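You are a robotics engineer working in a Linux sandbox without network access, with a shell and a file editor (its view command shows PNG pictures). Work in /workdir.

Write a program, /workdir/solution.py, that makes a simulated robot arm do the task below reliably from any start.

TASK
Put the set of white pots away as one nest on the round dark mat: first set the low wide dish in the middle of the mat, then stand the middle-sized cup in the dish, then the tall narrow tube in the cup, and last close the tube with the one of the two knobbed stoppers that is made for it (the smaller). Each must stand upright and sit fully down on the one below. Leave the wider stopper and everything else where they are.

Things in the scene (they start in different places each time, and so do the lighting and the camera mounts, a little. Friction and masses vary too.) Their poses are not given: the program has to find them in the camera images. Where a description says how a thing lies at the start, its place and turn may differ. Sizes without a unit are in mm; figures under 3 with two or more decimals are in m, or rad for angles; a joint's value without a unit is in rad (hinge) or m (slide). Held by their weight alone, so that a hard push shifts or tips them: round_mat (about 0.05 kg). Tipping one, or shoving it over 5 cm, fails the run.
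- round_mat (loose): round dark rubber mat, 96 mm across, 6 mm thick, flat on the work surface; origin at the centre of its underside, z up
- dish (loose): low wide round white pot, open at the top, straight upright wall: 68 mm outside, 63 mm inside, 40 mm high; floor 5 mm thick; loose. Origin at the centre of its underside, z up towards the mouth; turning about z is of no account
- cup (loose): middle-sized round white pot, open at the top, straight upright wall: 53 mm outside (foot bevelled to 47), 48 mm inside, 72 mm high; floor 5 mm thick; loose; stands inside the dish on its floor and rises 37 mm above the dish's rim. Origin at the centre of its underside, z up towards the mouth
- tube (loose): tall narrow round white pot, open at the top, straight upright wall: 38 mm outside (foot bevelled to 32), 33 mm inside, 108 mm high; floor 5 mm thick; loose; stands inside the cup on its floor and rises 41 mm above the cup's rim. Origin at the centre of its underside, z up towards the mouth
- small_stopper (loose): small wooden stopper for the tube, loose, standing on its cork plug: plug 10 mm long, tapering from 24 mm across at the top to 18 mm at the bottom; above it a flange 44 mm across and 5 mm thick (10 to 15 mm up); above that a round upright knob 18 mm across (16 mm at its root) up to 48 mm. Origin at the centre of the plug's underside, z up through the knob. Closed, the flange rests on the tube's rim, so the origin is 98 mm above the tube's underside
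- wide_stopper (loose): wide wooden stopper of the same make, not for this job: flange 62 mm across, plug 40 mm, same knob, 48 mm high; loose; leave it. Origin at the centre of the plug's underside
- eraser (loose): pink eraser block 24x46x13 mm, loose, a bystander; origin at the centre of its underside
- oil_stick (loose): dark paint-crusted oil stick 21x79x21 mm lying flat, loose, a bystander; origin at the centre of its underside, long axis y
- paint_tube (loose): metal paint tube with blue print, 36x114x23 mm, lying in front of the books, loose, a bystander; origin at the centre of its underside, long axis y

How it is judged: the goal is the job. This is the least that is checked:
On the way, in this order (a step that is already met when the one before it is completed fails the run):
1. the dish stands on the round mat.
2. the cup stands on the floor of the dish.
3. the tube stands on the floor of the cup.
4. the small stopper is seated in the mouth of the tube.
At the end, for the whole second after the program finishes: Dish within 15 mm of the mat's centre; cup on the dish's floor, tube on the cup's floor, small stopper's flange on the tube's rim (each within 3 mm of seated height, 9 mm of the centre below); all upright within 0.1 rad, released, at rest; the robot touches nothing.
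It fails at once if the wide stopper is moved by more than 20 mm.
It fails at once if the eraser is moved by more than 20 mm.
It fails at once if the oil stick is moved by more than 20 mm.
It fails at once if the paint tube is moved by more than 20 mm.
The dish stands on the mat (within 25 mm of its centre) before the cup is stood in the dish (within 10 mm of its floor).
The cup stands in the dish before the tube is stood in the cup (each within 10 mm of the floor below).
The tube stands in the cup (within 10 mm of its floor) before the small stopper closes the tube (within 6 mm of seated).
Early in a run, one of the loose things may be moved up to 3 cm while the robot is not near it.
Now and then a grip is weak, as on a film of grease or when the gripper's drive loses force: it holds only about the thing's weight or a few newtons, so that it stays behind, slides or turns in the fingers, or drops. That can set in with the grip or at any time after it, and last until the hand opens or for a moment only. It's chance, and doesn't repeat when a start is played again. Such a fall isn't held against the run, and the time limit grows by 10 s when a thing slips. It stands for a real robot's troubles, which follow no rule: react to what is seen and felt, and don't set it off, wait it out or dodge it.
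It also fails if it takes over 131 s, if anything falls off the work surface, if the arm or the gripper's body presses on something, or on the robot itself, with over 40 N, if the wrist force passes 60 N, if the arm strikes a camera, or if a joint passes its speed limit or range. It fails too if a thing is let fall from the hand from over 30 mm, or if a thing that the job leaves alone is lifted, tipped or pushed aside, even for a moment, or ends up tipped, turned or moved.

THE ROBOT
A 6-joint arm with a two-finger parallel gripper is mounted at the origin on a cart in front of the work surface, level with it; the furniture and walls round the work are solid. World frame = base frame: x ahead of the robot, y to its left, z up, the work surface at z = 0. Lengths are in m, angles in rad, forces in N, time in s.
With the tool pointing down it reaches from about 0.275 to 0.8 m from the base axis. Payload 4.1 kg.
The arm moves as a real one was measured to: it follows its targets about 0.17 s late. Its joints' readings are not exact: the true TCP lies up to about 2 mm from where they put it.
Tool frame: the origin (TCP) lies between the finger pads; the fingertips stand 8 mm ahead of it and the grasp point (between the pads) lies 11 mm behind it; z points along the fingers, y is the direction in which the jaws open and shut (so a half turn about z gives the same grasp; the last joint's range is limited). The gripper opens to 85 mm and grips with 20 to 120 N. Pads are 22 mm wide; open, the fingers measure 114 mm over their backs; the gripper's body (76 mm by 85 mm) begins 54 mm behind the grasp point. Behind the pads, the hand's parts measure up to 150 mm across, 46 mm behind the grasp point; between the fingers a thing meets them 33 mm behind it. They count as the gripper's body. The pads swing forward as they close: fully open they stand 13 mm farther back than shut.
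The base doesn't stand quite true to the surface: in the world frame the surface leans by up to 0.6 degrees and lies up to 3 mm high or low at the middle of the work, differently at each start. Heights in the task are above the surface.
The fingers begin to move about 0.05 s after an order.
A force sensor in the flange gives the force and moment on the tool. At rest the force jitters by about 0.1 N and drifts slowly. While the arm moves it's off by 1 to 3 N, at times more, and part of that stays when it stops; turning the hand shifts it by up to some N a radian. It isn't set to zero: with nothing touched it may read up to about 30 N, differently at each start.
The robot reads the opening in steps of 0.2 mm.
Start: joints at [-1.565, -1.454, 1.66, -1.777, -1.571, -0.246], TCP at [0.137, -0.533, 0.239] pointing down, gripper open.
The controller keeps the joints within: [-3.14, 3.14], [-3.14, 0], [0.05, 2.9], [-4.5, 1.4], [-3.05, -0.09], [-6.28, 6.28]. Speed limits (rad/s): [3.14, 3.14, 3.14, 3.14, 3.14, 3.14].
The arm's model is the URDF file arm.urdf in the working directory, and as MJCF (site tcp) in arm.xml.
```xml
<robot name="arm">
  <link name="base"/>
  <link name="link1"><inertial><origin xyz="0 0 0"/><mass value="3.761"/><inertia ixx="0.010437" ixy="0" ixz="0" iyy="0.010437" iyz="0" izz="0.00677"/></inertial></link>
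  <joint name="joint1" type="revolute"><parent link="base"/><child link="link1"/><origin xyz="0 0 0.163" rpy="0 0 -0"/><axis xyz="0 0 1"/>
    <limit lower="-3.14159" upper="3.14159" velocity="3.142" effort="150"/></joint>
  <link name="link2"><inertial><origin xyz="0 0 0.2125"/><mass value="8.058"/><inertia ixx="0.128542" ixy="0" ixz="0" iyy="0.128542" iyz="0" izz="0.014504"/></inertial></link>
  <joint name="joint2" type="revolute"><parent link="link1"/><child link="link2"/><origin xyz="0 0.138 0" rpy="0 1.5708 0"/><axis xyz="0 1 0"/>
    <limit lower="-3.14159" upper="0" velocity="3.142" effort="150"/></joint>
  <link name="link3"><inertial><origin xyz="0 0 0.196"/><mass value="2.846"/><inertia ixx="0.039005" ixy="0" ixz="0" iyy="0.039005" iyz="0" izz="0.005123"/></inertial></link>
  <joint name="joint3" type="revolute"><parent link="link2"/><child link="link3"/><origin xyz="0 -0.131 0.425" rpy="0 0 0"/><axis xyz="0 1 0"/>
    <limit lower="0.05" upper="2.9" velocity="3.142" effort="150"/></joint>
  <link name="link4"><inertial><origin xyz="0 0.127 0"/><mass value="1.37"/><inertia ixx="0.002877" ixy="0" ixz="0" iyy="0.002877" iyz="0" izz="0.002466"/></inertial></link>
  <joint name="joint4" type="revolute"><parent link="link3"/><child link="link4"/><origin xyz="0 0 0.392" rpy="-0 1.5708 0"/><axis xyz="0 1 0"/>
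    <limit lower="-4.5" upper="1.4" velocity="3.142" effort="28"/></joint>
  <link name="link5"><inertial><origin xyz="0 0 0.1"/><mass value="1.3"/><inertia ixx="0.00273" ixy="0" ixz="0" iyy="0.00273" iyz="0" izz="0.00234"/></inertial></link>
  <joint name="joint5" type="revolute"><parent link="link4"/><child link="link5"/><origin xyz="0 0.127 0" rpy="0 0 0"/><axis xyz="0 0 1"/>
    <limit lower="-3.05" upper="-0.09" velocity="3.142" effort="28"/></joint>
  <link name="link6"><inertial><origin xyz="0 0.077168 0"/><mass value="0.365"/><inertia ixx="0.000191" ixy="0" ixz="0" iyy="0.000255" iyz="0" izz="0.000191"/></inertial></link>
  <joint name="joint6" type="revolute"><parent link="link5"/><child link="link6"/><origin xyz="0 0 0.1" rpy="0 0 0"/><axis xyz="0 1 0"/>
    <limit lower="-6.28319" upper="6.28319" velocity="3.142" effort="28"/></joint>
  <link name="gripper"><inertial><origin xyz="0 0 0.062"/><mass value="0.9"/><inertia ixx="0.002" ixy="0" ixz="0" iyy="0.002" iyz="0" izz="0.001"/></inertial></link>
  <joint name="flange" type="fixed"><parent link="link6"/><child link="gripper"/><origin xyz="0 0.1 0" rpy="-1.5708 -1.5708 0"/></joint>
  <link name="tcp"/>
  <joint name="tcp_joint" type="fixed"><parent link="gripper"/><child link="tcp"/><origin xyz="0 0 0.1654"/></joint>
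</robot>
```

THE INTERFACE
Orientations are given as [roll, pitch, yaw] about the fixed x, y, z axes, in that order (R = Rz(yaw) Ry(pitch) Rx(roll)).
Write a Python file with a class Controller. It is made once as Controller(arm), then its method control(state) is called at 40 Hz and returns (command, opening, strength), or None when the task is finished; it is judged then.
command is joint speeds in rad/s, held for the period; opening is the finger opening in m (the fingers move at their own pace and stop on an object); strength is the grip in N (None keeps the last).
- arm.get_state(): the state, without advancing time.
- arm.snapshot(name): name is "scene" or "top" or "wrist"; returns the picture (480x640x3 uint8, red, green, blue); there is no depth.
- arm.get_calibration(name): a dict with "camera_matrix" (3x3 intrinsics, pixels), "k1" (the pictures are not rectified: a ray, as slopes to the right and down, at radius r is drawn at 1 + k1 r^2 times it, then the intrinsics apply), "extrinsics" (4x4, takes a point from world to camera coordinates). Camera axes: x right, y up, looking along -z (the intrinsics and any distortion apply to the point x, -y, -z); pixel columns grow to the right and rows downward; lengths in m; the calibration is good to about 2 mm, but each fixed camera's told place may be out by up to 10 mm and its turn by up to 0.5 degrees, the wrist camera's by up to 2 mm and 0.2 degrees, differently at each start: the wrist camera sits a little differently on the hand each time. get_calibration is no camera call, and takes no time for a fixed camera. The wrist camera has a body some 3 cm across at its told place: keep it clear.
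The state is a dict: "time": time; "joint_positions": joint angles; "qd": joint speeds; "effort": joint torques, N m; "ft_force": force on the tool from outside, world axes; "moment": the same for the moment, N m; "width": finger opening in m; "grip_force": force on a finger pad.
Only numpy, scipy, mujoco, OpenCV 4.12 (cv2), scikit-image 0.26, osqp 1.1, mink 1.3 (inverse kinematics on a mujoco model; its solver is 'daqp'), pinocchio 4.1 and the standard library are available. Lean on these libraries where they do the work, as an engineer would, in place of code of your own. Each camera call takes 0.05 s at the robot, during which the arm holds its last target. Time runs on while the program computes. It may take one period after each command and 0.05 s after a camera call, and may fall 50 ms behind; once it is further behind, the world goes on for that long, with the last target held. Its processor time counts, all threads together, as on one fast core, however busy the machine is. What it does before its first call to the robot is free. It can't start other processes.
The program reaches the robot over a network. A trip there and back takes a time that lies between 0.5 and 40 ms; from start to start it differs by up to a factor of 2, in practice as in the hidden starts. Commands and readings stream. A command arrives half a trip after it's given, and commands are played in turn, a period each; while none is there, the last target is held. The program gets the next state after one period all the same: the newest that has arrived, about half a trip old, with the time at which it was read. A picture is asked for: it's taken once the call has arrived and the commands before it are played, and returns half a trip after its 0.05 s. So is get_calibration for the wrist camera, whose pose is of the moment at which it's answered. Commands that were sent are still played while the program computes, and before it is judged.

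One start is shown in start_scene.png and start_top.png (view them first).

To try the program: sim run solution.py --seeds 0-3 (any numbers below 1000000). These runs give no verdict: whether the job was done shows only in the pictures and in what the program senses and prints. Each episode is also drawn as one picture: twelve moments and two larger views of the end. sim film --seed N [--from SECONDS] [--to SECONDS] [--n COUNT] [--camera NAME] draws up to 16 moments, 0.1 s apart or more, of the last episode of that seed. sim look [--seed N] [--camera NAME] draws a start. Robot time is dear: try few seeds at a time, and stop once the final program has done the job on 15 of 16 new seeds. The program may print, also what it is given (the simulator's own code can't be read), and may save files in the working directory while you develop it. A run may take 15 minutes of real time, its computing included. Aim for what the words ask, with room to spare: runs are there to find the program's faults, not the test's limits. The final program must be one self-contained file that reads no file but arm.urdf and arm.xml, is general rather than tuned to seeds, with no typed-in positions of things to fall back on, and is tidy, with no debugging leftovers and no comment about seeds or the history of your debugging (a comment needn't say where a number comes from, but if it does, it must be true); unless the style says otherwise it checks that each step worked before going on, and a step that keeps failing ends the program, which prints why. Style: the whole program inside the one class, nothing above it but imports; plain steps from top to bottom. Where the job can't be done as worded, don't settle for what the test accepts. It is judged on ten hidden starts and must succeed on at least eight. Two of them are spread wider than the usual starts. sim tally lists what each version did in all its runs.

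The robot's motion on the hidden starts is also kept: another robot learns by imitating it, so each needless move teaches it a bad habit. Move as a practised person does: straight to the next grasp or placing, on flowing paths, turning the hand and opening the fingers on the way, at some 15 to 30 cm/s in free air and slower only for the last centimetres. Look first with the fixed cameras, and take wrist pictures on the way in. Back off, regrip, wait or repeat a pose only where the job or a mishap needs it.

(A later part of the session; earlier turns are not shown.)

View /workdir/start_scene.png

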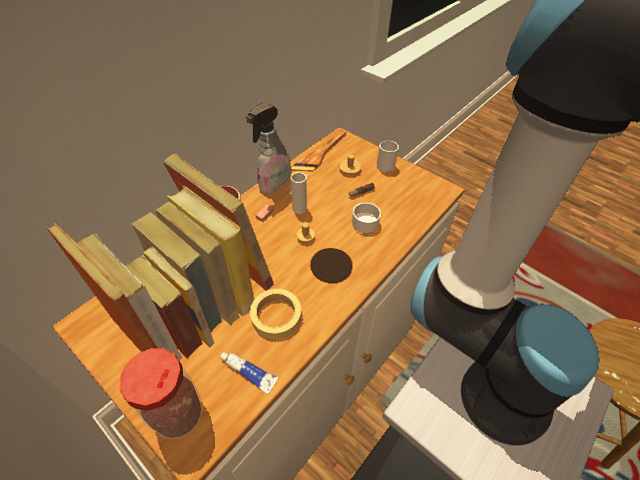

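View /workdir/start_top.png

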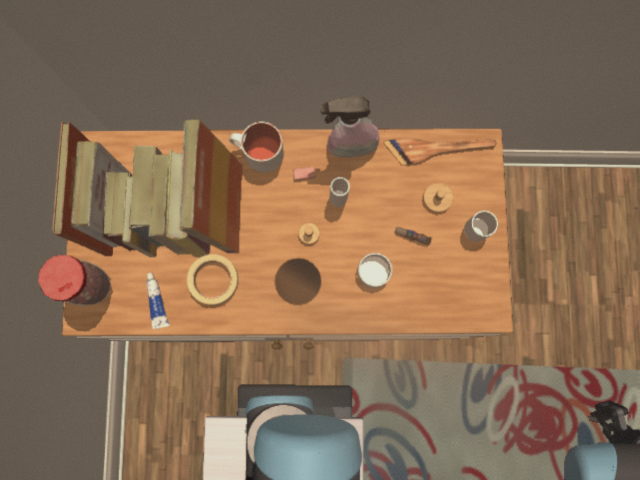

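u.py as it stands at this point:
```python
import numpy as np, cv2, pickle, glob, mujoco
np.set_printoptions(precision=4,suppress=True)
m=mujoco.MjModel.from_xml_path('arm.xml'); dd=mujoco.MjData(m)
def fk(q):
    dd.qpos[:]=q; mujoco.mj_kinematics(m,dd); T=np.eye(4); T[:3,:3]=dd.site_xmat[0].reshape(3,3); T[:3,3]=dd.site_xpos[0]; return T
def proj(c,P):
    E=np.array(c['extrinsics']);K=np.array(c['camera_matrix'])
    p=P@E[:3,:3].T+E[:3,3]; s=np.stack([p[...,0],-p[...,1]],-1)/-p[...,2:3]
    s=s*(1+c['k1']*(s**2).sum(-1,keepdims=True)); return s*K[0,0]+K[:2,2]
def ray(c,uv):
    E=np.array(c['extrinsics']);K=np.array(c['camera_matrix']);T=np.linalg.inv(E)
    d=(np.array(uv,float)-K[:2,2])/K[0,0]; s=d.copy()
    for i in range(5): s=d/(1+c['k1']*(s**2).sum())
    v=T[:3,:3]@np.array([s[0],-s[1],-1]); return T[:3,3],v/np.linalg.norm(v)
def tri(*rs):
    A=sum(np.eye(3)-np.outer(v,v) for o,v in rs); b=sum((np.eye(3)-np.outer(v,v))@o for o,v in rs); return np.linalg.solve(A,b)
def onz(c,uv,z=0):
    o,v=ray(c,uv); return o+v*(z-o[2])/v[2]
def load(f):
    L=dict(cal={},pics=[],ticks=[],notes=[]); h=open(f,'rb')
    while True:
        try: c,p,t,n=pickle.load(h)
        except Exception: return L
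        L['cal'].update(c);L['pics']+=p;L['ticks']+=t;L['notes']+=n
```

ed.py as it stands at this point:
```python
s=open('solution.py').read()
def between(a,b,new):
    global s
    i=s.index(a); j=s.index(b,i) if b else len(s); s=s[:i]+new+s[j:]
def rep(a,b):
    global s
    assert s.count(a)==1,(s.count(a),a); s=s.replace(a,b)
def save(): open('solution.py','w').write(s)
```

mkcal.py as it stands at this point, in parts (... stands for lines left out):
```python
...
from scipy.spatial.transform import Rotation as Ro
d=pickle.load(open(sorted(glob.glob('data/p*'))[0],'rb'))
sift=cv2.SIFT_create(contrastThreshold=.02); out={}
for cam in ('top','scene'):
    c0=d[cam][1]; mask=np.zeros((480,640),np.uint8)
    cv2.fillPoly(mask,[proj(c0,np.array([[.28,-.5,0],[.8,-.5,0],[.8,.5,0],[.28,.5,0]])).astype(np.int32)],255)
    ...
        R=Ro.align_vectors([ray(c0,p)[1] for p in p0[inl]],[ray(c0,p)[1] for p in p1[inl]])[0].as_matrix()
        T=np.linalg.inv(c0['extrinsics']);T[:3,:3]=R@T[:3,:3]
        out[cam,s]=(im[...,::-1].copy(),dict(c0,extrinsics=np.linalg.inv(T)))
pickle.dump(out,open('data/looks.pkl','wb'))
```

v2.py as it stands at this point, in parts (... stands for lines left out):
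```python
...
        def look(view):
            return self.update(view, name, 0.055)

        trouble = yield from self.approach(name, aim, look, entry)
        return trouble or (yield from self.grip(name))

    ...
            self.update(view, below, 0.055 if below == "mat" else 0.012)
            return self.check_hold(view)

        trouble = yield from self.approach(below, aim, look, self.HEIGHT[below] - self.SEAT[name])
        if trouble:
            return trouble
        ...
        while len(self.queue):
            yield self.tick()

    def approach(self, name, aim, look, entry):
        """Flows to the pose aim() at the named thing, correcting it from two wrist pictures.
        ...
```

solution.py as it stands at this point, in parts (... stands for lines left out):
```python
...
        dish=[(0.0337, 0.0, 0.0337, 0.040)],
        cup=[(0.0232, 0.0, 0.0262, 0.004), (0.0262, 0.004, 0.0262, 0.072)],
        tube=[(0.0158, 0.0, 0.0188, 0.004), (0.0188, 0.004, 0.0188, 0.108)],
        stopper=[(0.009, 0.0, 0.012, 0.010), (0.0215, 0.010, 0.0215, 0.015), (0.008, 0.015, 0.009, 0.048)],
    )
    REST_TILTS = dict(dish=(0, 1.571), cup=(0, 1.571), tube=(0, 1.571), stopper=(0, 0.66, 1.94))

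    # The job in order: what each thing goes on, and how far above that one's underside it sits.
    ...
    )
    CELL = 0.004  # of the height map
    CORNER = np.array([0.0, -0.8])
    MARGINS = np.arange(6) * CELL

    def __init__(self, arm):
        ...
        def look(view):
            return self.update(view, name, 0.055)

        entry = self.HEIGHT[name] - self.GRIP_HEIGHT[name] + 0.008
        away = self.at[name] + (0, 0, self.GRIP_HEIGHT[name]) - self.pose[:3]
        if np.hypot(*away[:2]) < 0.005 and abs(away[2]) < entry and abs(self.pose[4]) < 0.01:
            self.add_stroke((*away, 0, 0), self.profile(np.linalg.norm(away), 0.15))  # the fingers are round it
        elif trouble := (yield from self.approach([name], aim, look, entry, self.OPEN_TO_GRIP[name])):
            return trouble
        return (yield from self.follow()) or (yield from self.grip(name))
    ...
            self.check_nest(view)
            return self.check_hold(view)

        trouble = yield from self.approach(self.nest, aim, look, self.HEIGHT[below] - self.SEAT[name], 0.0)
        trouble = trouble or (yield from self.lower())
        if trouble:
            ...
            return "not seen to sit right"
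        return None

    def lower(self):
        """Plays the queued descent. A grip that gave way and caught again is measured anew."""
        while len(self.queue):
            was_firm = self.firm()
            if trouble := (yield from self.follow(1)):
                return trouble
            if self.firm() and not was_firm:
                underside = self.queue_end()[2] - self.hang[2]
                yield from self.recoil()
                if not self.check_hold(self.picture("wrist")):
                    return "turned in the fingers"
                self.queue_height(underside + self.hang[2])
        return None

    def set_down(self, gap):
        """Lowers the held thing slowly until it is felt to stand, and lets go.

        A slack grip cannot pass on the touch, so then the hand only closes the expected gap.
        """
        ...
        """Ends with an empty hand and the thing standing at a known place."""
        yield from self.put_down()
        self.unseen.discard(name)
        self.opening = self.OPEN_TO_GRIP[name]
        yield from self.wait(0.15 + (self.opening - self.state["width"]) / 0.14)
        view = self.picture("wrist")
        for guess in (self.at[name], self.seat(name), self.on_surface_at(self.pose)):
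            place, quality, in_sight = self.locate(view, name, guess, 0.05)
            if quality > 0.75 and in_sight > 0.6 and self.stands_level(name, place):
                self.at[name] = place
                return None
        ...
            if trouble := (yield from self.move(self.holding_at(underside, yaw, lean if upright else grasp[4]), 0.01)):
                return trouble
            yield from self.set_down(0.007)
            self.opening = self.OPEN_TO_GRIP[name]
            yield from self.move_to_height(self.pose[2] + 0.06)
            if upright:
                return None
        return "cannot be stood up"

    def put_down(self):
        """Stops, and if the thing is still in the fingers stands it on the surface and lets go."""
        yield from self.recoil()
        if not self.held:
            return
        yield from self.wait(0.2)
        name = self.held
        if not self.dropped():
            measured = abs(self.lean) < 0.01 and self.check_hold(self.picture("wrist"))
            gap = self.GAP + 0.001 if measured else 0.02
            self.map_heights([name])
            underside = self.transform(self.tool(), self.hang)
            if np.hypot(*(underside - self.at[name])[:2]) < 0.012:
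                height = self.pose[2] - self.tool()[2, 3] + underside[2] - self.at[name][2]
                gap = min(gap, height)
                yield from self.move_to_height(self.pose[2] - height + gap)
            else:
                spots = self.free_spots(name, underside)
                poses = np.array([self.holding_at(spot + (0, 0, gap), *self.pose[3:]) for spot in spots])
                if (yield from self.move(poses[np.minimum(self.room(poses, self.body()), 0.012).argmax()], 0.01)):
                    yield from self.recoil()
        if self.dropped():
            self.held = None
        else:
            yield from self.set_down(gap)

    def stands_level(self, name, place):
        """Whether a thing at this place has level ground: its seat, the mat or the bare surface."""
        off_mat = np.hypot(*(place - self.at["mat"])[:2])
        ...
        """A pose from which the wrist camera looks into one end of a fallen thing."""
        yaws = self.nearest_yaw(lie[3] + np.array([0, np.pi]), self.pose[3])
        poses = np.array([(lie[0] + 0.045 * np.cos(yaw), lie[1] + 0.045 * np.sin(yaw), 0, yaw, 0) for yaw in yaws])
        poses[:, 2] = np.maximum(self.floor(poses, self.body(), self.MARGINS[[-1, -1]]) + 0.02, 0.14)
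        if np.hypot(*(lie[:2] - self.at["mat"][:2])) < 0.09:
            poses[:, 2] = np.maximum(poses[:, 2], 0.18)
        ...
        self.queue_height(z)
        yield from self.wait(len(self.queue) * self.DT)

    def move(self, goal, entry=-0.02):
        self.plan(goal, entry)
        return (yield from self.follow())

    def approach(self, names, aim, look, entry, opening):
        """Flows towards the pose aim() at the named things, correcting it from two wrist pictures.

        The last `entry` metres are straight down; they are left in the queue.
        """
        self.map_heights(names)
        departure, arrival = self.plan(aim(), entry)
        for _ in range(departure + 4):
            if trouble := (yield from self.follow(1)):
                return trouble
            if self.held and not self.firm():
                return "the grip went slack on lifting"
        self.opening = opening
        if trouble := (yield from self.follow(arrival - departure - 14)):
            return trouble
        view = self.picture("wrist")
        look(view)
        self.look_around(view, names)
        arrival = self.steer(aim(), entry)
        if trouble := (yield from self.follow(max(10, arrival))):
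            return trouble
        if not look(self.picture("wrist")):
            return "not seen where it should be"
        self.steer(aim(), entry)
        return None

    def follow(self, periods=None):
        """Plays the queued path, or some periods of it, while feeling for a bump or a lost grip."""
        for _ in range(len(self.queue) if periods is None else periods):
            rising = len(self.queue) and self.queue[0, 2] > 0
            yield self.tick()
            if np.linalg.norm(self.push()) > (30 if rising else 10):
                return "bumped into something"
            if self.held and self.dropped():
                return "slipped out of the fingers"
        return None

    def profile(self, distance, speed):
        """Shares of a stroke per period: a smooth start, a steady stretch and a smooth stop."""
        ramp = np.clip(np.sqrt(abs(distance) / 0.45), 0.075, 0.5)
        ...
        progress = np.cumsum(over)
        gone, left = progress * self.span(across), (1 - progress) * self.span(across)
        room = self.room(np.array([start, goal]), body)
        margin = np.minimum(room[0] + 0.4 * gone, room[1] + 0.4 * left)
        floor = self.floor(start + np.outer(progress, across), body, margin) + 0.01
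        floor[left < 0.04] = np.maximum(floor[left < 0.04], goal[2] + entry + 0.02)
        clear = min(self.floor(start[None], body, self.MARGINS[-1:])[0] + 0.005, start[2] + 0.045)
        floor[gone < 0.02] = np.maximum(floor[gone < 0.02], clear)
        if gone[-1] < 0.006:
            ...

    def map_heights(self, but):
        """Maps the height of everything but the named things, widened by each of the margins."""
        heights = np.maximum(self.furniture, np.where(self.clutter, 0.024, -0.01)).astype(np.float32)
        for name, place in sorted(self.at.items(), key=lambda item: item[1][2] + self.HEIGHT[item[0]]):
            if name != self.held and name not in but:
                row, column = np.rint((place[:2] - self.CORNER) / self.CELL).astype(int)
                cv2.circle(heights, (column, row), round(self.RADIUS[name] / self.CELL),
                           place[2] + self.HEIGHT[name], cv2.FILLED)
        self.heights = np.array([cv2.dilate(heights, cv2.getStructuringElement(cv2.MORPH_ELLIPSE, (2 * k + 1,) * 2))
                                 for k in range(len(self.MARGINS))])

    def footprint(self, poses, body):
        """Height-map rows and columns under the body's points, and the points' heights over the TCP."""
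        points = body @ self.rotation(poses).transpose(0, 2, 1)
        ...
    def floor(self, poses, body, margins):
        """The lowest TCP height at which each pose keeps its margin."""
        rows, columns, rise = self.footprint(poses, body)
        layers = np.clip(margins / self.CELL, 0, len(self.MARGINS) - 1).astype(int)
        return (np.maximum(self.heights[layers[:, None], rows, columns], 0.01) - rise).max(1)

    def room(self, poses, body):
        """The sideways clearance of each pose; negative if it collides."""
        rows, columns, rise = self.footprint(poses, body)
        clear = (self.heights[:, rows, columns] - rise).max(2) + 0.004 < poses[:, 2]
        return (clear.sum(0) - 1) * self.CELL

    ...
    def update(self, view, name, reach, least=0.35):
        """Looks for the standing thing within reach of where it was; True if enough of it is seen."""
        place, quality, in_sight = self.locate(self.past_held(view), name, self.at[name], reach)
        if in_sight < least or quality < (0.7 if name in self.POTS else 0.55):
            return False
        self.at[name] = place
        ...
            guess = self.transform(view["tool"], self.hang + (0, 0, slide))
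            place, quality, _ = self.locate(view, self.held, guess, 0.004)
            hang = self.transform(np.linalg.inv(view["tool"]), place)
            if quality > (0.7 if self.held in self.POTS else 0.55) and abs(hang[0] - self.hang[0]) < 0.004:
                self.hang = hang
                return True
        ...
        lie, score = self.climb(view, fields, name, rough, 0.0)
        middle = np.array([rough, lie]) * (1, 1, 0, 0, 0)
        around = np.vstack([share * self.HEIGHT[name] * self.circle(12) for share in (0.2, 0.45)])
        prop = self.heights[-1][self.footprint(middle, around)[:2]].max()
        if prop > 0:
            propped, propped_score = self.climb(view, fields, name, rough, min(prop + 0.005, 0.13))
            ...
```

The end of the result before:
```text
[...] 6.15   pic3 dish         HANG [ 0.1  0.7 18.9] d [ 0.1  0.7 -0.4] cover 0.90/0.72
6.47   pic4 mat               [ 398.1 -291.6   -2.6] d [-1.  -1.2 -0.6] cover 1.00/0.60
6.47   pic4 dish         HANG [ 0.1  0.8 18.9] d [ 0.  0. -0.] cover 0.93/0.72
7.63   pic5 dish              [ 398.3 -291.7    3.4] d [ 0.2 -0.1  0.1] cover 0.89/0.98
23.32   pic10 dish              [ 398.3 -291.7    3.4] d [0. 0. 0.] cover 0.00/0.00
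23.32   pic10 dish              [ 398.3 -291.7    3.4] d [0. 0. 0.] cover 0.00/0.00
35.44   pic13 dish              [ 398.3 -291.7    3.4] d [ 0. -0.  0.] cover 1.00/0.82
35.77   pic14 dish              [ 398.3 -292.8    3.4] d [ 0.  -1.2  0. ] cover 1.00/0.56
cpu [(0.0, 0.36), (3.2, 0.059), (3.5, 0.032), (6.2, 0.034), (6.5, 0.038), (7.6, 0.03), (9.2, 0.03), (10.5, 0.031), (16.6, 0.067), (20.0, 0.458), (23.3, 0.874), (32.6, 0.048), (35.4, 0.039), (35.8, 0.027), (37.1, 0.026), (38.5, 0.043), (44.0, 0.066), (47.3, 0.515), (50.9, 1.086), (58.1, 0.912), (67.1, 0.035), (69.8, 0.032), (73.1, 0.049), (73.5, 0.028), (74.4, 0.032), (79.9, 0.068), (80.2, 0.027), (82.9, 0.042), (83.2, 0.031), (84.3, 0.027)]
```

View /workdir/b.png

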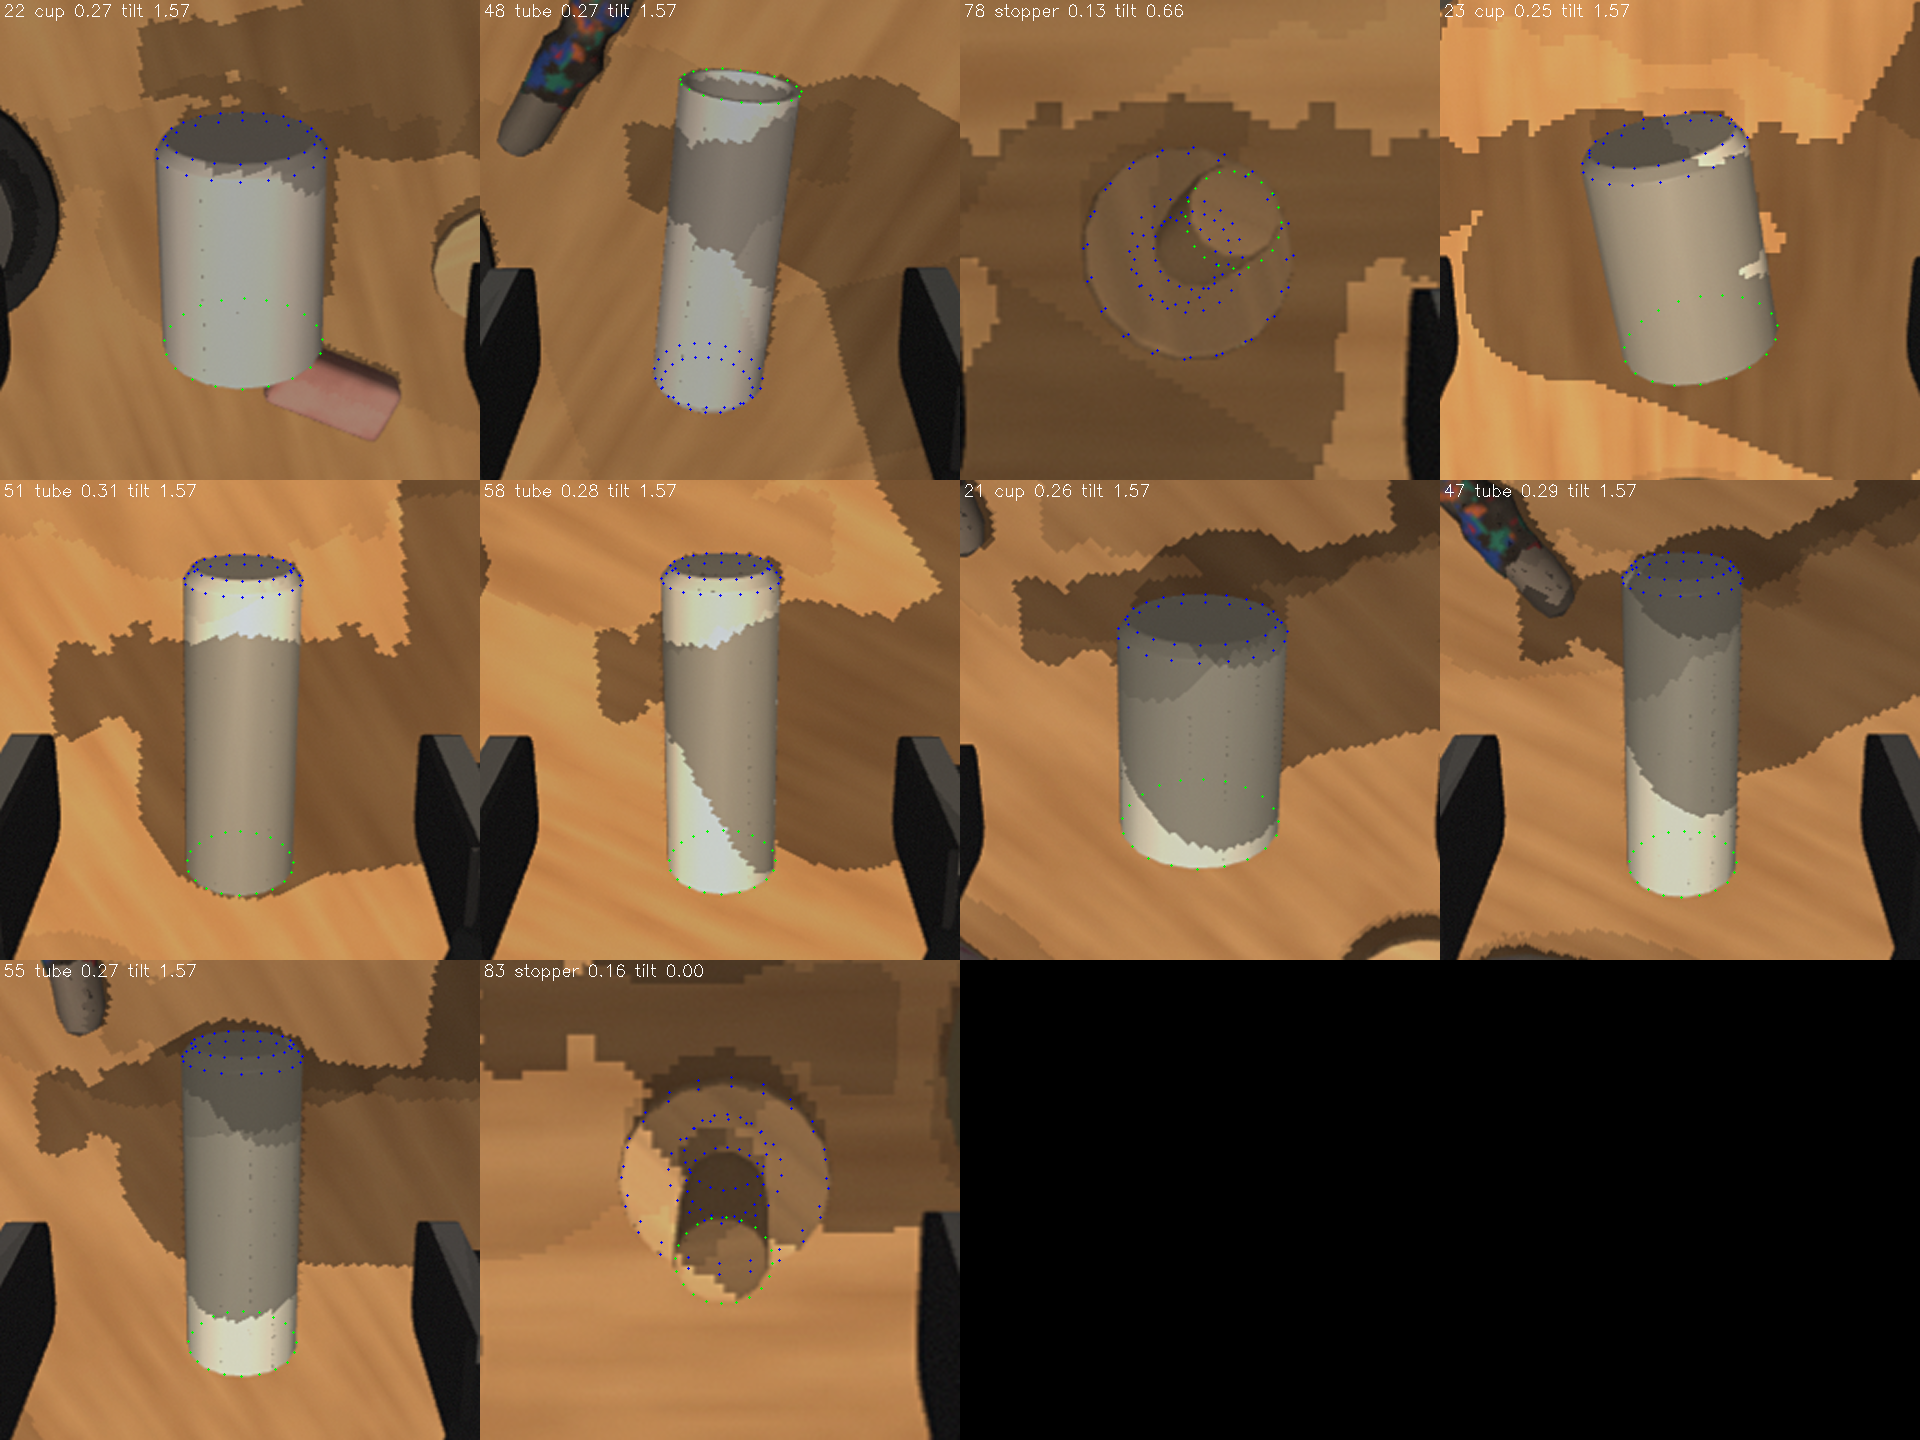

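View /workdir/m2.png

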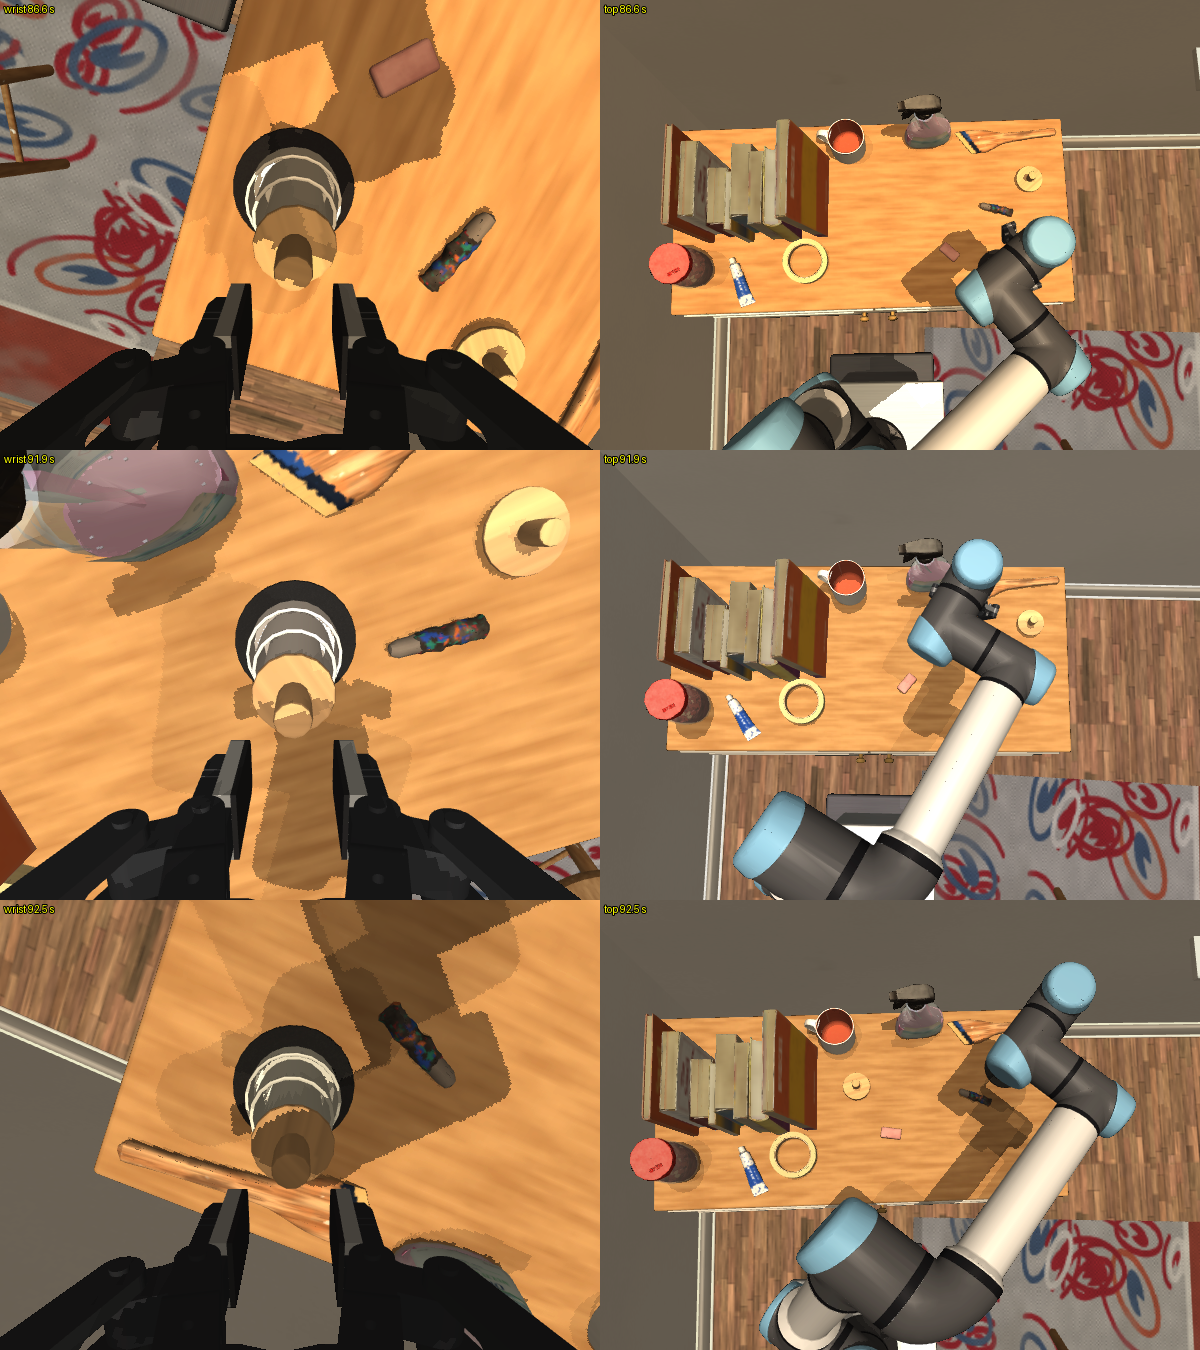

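```bash
cd /workdir; cat > qual.py <<'E'
from u import *
import sys,collections
Q=collections.defaultdict(list)
for f in sorted(glob.glob('data/r*'))[int(sys.argv[1]):]:
  for n in load(f)['notes']:
    if n['kind']=='locate' and n['res'][2]>.35: Q[n['name'],n['reach']].append(round(float(n['res'][1]),2))
for k in sorted(Q): print(k,len(Q[k]),sorted(Q[k])[:14])
E
python qual.py 6; for s in $(seq 60 199); do f=$(sim look --seed $s --camera top | cut -d' ' -f2); mv $f looks/top_$s.png; done; sed -i "s/for cam in ('top','scene')/for cam in ('top',)/; s/range(60)/range(200)/" mkcal.py; python mkcal.py
```

```bash
cd /workdir; python - <<'E'
from ed import *
rep("(0.0215, 0.010, 0.0215, 0.015)","(0.0215, 0.012, 0.0215, 0.015)")
rep("(0, 0.66, 1.94)","(0, 0.72, 1.94)")
rep("MARGINS = np.arange(6) * CELL","MARGINS = np.arange(12) * CELL")
between("        heights = np.maximum(self.furniture, np.where","        for name, place in sorted(",'''        loose, fixed = np.where(self.clutter, 0.024, -0.01).astype(np.float32), self.furniture
''')
rep("cv2.circle(heights,","cv2.circle(loose,")
between("        self.heights = np.array([cv2.dilate","    def footprint(",'''        self.heights = np.empty((len(self.MARGINS), *loose.shape), np.float32)
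        for layer, margin in enumerate(self.MARGINS):
            self.heights[layer] = np.maximum(loose, fixed)
            kernel = cv2.getStructuringElement(cv2.MORPH_RECT if layer % 2 else cv2.MORPH_CROSS, (3, 3))
            loose = cv2.dilate(loose, kernel)
            if margin < 0.018:  # only loose things need the wide margins: they may get moved
                fixed = cv2.dilate(fixed, kernel)

''')
rep("        layers = np.clip(margins / self.CELL, 0, len(self.MARGINS) - 1).astype(int)\n","        layers = np.clip(np.atleast_1d(margins) / self.CELL + 1e-6, 0, len(self.MARGINS) - 1).astype(int)\n")
rep("self.MARGINS[[-1, -1]]","0.02")
rep("self.floor(start[None], body, self.MARGINS[-1:])","self.floor(start[None], body, 0.016)")
rep('"""The sideways clearance of each pose; negative if it collides."""','"""The sideways clearance of each pose, up to 2 cm; negative if it collides."""')
rep("self.heights[:, rows, columns]","self.heights[:6, rows, columns]")
rep("self.heights[-1][self.footprint","self.heights[4][self.footprint")
rep("room[0] + 0.4 * gone, room[1] + 0.4 * left","room[0] + 0.5 * gone, room[1] + 0.5 * left")
# opening is set by pick
rep("        entry = self.HEIGHT[name] - self.GRIP_HEIGHT[name] + 0.008\n","        self.opening = self.OPEN_TO_GRIP[name]\n        entry = self.HEIGHT[name] - self.GRIP_HEIGHT[name] + 0.008\n")
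rep("aim, look, entry, self.OPEN_TO_GRIP[name])","aim, look, entry)")
rep("self.HEIGHT[below] - self.SEAT[name], 0.0)","self.HEIGHT[below] - self.SEAT[name])")
between("    def lower(","    def set_down(",'''    def lower(self):
        """Plays the queued descent. If the grip gives way or catches again, measures the hold anew."""
        underside = self.queue_end()[2] - self.hang[2]
        while len(self.queue):
            was_firm = self.firm()
            if trouble := (yield from self.follow(1)):
                return trouble
            if self.firm() != was_firm:
                yield from self.recoil()
                if trouble := (yield from self.follow(8)):
                    return trouble
                if not self.check_hold(self.picture("wrist")):
                    return "turned in the fingers"
                self.queue_height(min(self.pose[2], underside + self.hang[2]))
        return None

''')
between("    def move(self","    def profile(",'''    def move(self, goal, entry=-0.02):
        self.plan(goal, entry)
        return (yield from self.follow(need_firm=True))

    def approach(self, names, aim, look, entry):
        """Flows towards the pose aim() at the named things, correcting it from two wrist pictures.

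        The last `entry` metres are straight down; they are left in the queue.
        """
        self.map_heights(names)
        departure, arrival = self.plan(aim(), entry)
        trouble = yield from self.follow(departure + 8, need_firm=True)
        if trouble := trouble or (yield from self.follow(arrival - departure - 18)):
            return trouble
        view = self.picture("wrist")
        seen = look(view)
        self.look_around(view, names)
        arrival = self.steer(aim(), entry)
        if trouble := (yield from self.follow(max(10, arrival))):
            return trouble
        if not (look(self.picture("wrist")) or seen):
            return "not seen where it should be"
        self.steer(aim(), entry)
        return None

    def follow(self, periods=None, need_firm=False):
        """Plays the queued path, or some periods of it, while feeling for a bump or a failing grip."""
        for _ in range(len(self.queue) if periods is None else periods):
            rising = len(self.queue) and self.queue[0, 2] > 0
            yield self.tick()
            if np.linalg.norm(self.push()) > (30 if rising else 10):
                return "bumped into something"
            if self.held and self.dropped():
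                return "slipped out of the fingers"
            if self.held and need_firm and not self.firm():
                return "the grip went slack"
        return None

''')
between("    def put_down(","    def stands_level(",'''    def put_down(self):
        """Stops, and if the thing is still in the fingers sets it on the surface and lets go."""
        yield from self.recoil()
        name = self.held
        if name:
            yield from self.follow(8)
        if name and not self.dropped():
            measured = abs(self.lean) < 0.01 and self.check_hold(self.picture("wrist"))
            gap = self.GAP + 0.001 if measured else 0.02
            self.map_heights([name])
            underside = self.transform(self.tool(), self.hang)
            if np.hypot(*(underside - self.at[name])[:2]) < 0.012:  # still over where it was picked up
                height = self.pose[2] - self.tool()[2, 3] + underside[2] - self.at[name][2]
                gap = min(gap, height)
                self.queue_height(self.pose[2] - height + gap)
            else:
                body = self.body()
                height = gap - (body @ self.rotation(self.pose)[2]).min()
                poses = np.array([(*(spot + (0, 0, height)), *self.pose[3:]) for spot in self.free_spots(name, underside)])
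                self.plan(poses[np.minimum(self.room(poses, body), 0.012).argmax()], 0.01)
            if (yield from self.follow()):
                yield from self.recoil()
            if not self.dropped():
                yield from self.set_down(gap)
        self.held = None

''')
rep("if quality > 0.75 and in_sight > 0.6 and","if quality > self.GOOD_FIT[name] + 0.05 and in_sight > 0.55 and")
rep("quality < (0.7 if name in self.POTS else 0.55)","quality < self.GOOD_FIT[name]")
rep("quality > (0.7 if self.held in self.POTS else 0.55)","quality > self.GOOD_FIT[self.held]")
rep('    POTS = (','    GOOD_FIT = dict(mat=0.6, dish=0.68, cup=0.68, tube=0.68, wide_stopper=0.52, stopper=0.52)\n    POTS = (')
save()
E
cat > dry.py <<'E'
from u import *
from solution import Controller as C
L=pickle.load(open('data/looks.pkl','rb'))
d=pickle.load(open(sorted(glob.glob('data/p*'))[0],'rb'))
class A:
    def get_state(s): return d['state']
    def snapshot(s,n): return L[n,s.k][0]
    def get_calibration(s,n): return L[n,s.k][1]
a=A();vis=[];allp=[];M=[];AT={}
for k in range(200):
    a.k=k;s=C(a);s.state=d['state'];s.pose=np.array([.137,-.5326,.2393,-1.319,0]);s.survey();v=s.first_view;allp+=list(s.at.values());AT[k]=dict(s.at)
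    mg={}
    for i,n in enumerate(s.RADIUS):
        mg[n]=(round(float(s.spot(v,n,dict(list(s.at.items())[:i]))[1]),2),round(float(s.spot(v,n,s.at)[1]),2))
    im=v['image'][...,::-1].copy()
    for n,p in s.at.items(): cv2.polylines(im,[np.rint(s.project(v,p+s.circle(24)*(s.RADIUS[n]+.004)+(0,0,s.EDGE[n]))).astype(np.int32)],1,dict(mat=(255,255,255),dish=(0,0,255),cup=(0,255,0),tube=(255,0,0),wide_stopper=(0,0,0),stopper=(255,0,255))[n])
    for u in s.project(v,s.cells[s.clutter&(s.furniture<0)]).astype(int): im[u[1],u[0]]=(255,255,0)
    im=im[100:350,200:530].copy();cv2.putText(im,str(k),(3,14),0,.5,(255,255,255))
    o=[]
    for n,b in s.BELOW.items():
        s.opening=s.OPEN_TO_GRIP[n];s.map_heights([n]);g=s.best_turn(s.at[n]+(0,0,s.GRIP_HEIGHT[n]))
        for ph in (0,1):
            s.plan(g,s.HEIGHT[b]-s.SEAT[n] if ph else s.HEIGHT[n]-s.GRIP_HEIGHT[n]+.008)
            o.append((s.room(g[None],s.body())[0]*1e3,np.degrees(g[3]-s.pose[3]),1e3*(s.pose[2]+np.cumsum(s.queue[:,2]).max())));s.pose=g;s.queue=s.queue[:0]
            if not ph: s.held=n;s.hang=np.array([0,0,s.GRIP_HEIGHT[n]]);s.map_heights(s.nest);g=s.best_turn(s.seat(n)+s.hang+(0,0,.003))
        s.at[n]=s.seat(n);s.held=None;s.nest.append(n)
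    o=np.rint(o).astype(int);m=min(x-y for x,y in mg.values());M.append(m)
    if m<.12: print(k,'MARGIN',mg)
    if o[:,0].min()<8 or o[1:,2].max()>235: print(k,'room',o[:,0],'turn',o[:,1],'top',o[:,2])
    if m<.12 or o[:,0].min()<8: vis.append(im)
pickle.dump(AT,open('data/at.pkl','wb'))
print(np.min(allp,0),np.max(allp,0),np.percentile(M,[1,5,25,50]))
vis+=[vis[0]*0]*(-len(vis)%5)
cv2.imwrite('m.png',np.vstack([np.hstack(vis[i:i+5]) for i in range(0,len(vis),5)]))
E
python dry.py
```

View /workdir/m.png

```text
('cup', 0.003) 11 [0.73, 0.88, 0.88, 0.9, 0.94, 0.94, 0.95, 0.96, 0.98, 0.98, 0.99]
('cup', 0.004) 17 [0.65, 0.77, 0.8, 0.84, 0.84, 0.86, 0.88, 0.97, 0.98, 0.98, 0.98, 1.0, 1.0, 1.0]
('cup', 0.012) 6 [0.71, 0.96, 0.98, 0.98, 0.99, 1.0]
('cup', 0.04) 9 [0.51, 0.53, 0.53, 0.58, 0.6, 0.75, 0.76, 1.0, 1.0]
('cup', 0.05) 22 [0.28, 0.34, 0.4, 0.45, 0.46, 0.48, 0.48, 0.5, 0.53, 0.55, 0.57, 0.58, 0.64, 0.66]
('cup', 0.055) 24 [0.62, 0.8, 0.89, 0.95, 0.97, 0.97, 0.97, 0.99, 0.99, 0.99, 0.99, 0.99, 0.99, 1.0]
('dish', 0.003) 18 [0.86, 0.92, 0.96, 0.98, 0.98, 0.98, 0.98, 0.98, 0.99, 0.99, 1.0, 1.0, 1.0, 1.0]
('dish', 0.004) 14 [0.88, 0.9, 0.93, 0.93, 0.95, 0.96, 0.96, 0.97, 0.98, 0.99, 0.99, 1.0, 1.0, 1.0]
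('dish', 0.012) 7 [0.89, 0.9, 0.93, 0.96, 0.98, 0.99, 1.0]
('dish', 0.055) 14 [0.93, 0.96, 0.96, 0.97, 0.97, 0.97, 0.98, 0.98, 0.98, 0.98, 0.98, 0.98, 0.99, 1.0]
('mat', 0.055) 13 [0.95, 0.95, 0.95, 0.96, 0.98, 0.99, 0.99, 1.0, 1.0, 1.0, 1.0, 1.0, 1.0]
('stopper', 0.004) 10 [0.67, 0.68, 0.72, 0.74, 0.76, 0.78, 0.78, 0.79, 0.79, 0.79]
('stopper', 0.012) 5 [0.63, 0.72, 0.72, 0.82, 0.82]
('stopper', 0.04) 22 [0.28, 0.37, 0.76, 0.76, 0.77, 0.77, 0.78, 0.78, 0.78, 0.79, 0.81, 0.81, 0.82, 0.83]
('stopper', 0.05) 7 [0.36, 0.41, 0.46, 0.68, 0.71, 0.74, 0.77]
('stopper', 0.055) 16 [0.74, 0.74, 0.74, 0.75, 0.76, 0.76, 0.8, 0.8, 0.82, 0.82, 0.82, 0.85, 0.85, 0.87]
('tube', 0.003) 10 [0.88, 0.89, 0.94, 0.98, 0.98, 0.98, 0.98, 0.99, 0.99, 1.0]
('tube', 0.004) 13 [0.89, 0.91, 0.94, 0.98, 0.98, 1.0, 1.0, 1.0, 1.0, 1.0, 1.0, 1.0, 1.0]
('tube', 0.012) 5 [0.98, 0.98, 0.98, 0.99, 1.0]
('tube', 0.04) 9 [0.29, 0.51, 0.86, 1.0, 1.0, 1.0, 1.0, 1.0, 1.0]
('tube', 0.05) 10 [0.38, 0.39, 0.4, 0.42, 0.42, 0.47, 0.51, 0.55, 0.63, 0.77]
('tube', 0.055) 20 [0.71, 0.79, 0.95, 0.97, 0.97, 0.98, 0.98, 0.98, 0.98, 0.98, 0.99, 1.0, 1.0, 1.0]
('wide_stopper', 0.04) 10 [0.36, 0.75, 0.76, 0.79, 0.87, 0.88, 0.88, 0.89, 0.91, 0.99]
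```

```text
3 room [20 20 20 20  4 20 20 20] turn [  69  -21   -9    9 -153   -7  -22   22] top [239  67 120 137 156 206 158 197]
13 room [20 20 20 20 20 20  0 20] turn [ 52  22 -28  28 -40  10  37   3] top [239 156 135 186 160 208 160 196]
19 room [20 20 20 20 20 20 20 20] turn [ 57 -15   9 -19  -8   8  48 -38] top [239  97 120 137 156 206 264 267]
22 room [20 20 20 20 20 20 12 20] turn [ 47  49 -15  15 -39  39  -3   3] top [239 120 120 137 156 208 158 254]
24 room [20 20 20 20 20 20 -4 20] turn [ 19  23 -11  11 -21  21  -2   2] top [239 120 120 137 156 208 160 197]
32 room [20 20  4 20  0 20 20 20] turn [  0 -19  29 -29  28 -28  -2  12] top [239  72 120 137 156 208 158 195]
40 room [20 20 20 20 20 20  0 20] turn [  25  -25   12  -12 -108  -22   35  -35] top [239 120 120 137 156 208 158 197]
44 room [20 20  4 20 20 20 20 20] turn [  43   20 -116  -14  -23   23  -32   32] top [239  96 120 137 156 208 158 197]
45 room [20 20  4 20 20 20 20 20] turn [111 -25 -86 -34   0   0  -2   2] top [239  96 120 137 156 206 158 195]
53 room [-4 20 20 20 20 20 20 20] turn [ 72 -18  -2   2  19 -19 -10  10] top [239 160 120 137 156 208 158 195]
61 room [20 20 20 20 20 20  0 20] turn [ 49  11  -6   6  16 -16 -59 -31] top [239 115 120 137 156 207 158 197]
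64 MARGIN {'mat': (0.99, 0.18), 'dish': (0.94, 0.15), 'cup': (0.95, 0.36), 'tube': (0.9, 0.34), 'wide_stopper': (0.3, 0.3), 'stopper': (0.69, 0.35)}
66 room [20 20 20 20 12 20 20 20] turn [ 59   8 -14  14  87  -7 -13  13] top [239  96 120 137 237 214 158 195]
68 MARGIN {'mat': (0.97, 0.09), 'dish': (0.94, 0.21), 'cup': (0.93, 0.41), 'tube': (0.91, 0.37), 'wide_stopper': (0.31, 0.28), 'stopper': (0.5, 0.33)}
80 room [20 12 20 20 20 20 16 20] turn [  9 -98 -43  33 -12  12   5  -5] top [239 156 133 139 156 207 248 262]
90 room [20 20 20 20 20 20  4 20] turn [ 50 -10  33 -33   7  -7  54 -34] top [239  96 120 137 156 208 160 197]
105 room [20 20 20 20 16 20 16 20] turn [ 46  20 -18  18  25 -15 -67 -13] top [239 120 120 137 251 264 158 195]
112 room [20 20 20 20 20 20 20 20] turn [ 56  19 -40  40  -9  -1 -11  11] top [239 151 120 137 156 255 158 196]
114 room [20 20 20 20 20 20  4 20] turn [ 72 -32  23 -23  16 -16 -40 -40] top [239 120 120 137 156 208 158 197]
123 room [20 20 20 20 20 20 -4 20] turn [ 39 -33 -23  23 -10  10  13 -13] top [239 156 135 186 155 205 158 197]
125 room [20 20 20 20 -4 20 20 20] turn [ 75 -11 -29  29   7  -7  -7   7] top [239  67 120 137 160 208 158 195]
128 room [20 20 20 20 20 20 -4 20] turn [ 46   5 -21  21   1  -1  21 -21] top [239  72 120 184 155 205 160 197]
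137 room [20 20  4 20 20 20 20 20] turn [ 50   7 -56 -14 -31  31 -40  40] top [239  72 120 137 156 208 158 197]
140 MARGIN {'mat': (0.97, 0.17), 'dish': (0.92, 0.18), 'cup': (0.92, 0.28), 'tube': (0.92, 0.37), 'wide_stopper': (0.62, 0.32), 'stopper': (0.49, 0.39)}
147 room [20 20 20 20  4 20 20 20] turn [  46    3   14  -14 -151  -19  -12   -8] top [239  96 120 137 210 208 158 196]
148 room [20 20 20 20 20 20  4 20] turn [ 34 -12 -62   2  -8   8  29 -19] top [239 117 120 137 156 208 214 217]
154 MARGIN {'mat': (0.97, 0.11), 'dish': (0.87, 0.23), 'cup': (0.86, 0.39), 'tube': (0.81, 0.34), 'wide_stopper': (0.53, 0.32), 'stopper': (0.42, 0.38)}
155 MARGIN {'mat': (0.99, 0.17), 'dish': (0.94, 0.17), 'cup': (0.93, 0.28), 'tube': (0.87, 0.38), 'wide_stopper': (0.33, 0.32), 'stopper': (0.63, 0.33)}
155 room [20 20 20 20 16 20 20 20] turn [ 75 -47 -12  12  43 -23 -49   9] top [239  67 120 137 278 264 158 194]
158 room [20 20 20 20  0 20 20 20] turn [-82  19 -69  59  54  -4 -33  33] top [239  72 120 137 282 259 158 197]
159 room [20 20 20 20 20 20  4 20] turn [  34   29  -14   14  -25   25 -115  -15] top [239 120 120 137 156 208 158 197]
162 MARGIN {'mat': (0.93, 0.04), 'dish': (0.93, 0.22), 'cup': (0.93, 0.43), 'tube': (0.88, 0.34), 'wide_stopper': (0.66, 0.31), 'stopper': (0.37, 0.35)}
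169 room [20 20  0 20 20 20 20 20] turn [ 44   0 -44 -36  10 -10 -11  11] top [239 143 120 139 156 206 158 195]
174 room [20 20  0 20 20 20  4 20] turn [ 65 -14 -32 -38  28 -28 -19 -41] top [239  75 135 186 156 208 158 197]
184 room [20 20 20 20 12 20 20 20] turn [ 58 -18  12 -12 152 -32 -10  10] top [239  99 120 137 238 241 158 195]
186 room [20 20 20 20 16 20  4 20] turn [ 53 -11  -2  -8  57 -37 187 -27] top [239  67 120 137 261 264 158 197]
187 MARGIN {'mat': (0.98, 0.04), 'dish': (0.9, 0.18), 'cup': (0.92, 0.36), 'tube': (0.89, 0.38), 'wide_stopper': (0.61, 0.32), 'stopper': (0.52, 0.43)}
191 room [20 20 -4 20 20 20 20 20] turn [ 91 -29  30 -30  15 -15  19 -19] top [239 156 210 210 156 208 158 196]
193 room [20 20 20 20 20 20 20 20] turn [ 76  30 -17 -13 -23  23 -18  18] top [239 156 281 285 160 208 158 197]
[ 0.354 -0.434  0.   ] [0.666 0.054 0.   ] [0.0199 0.15   0.26   0.31  ]
```

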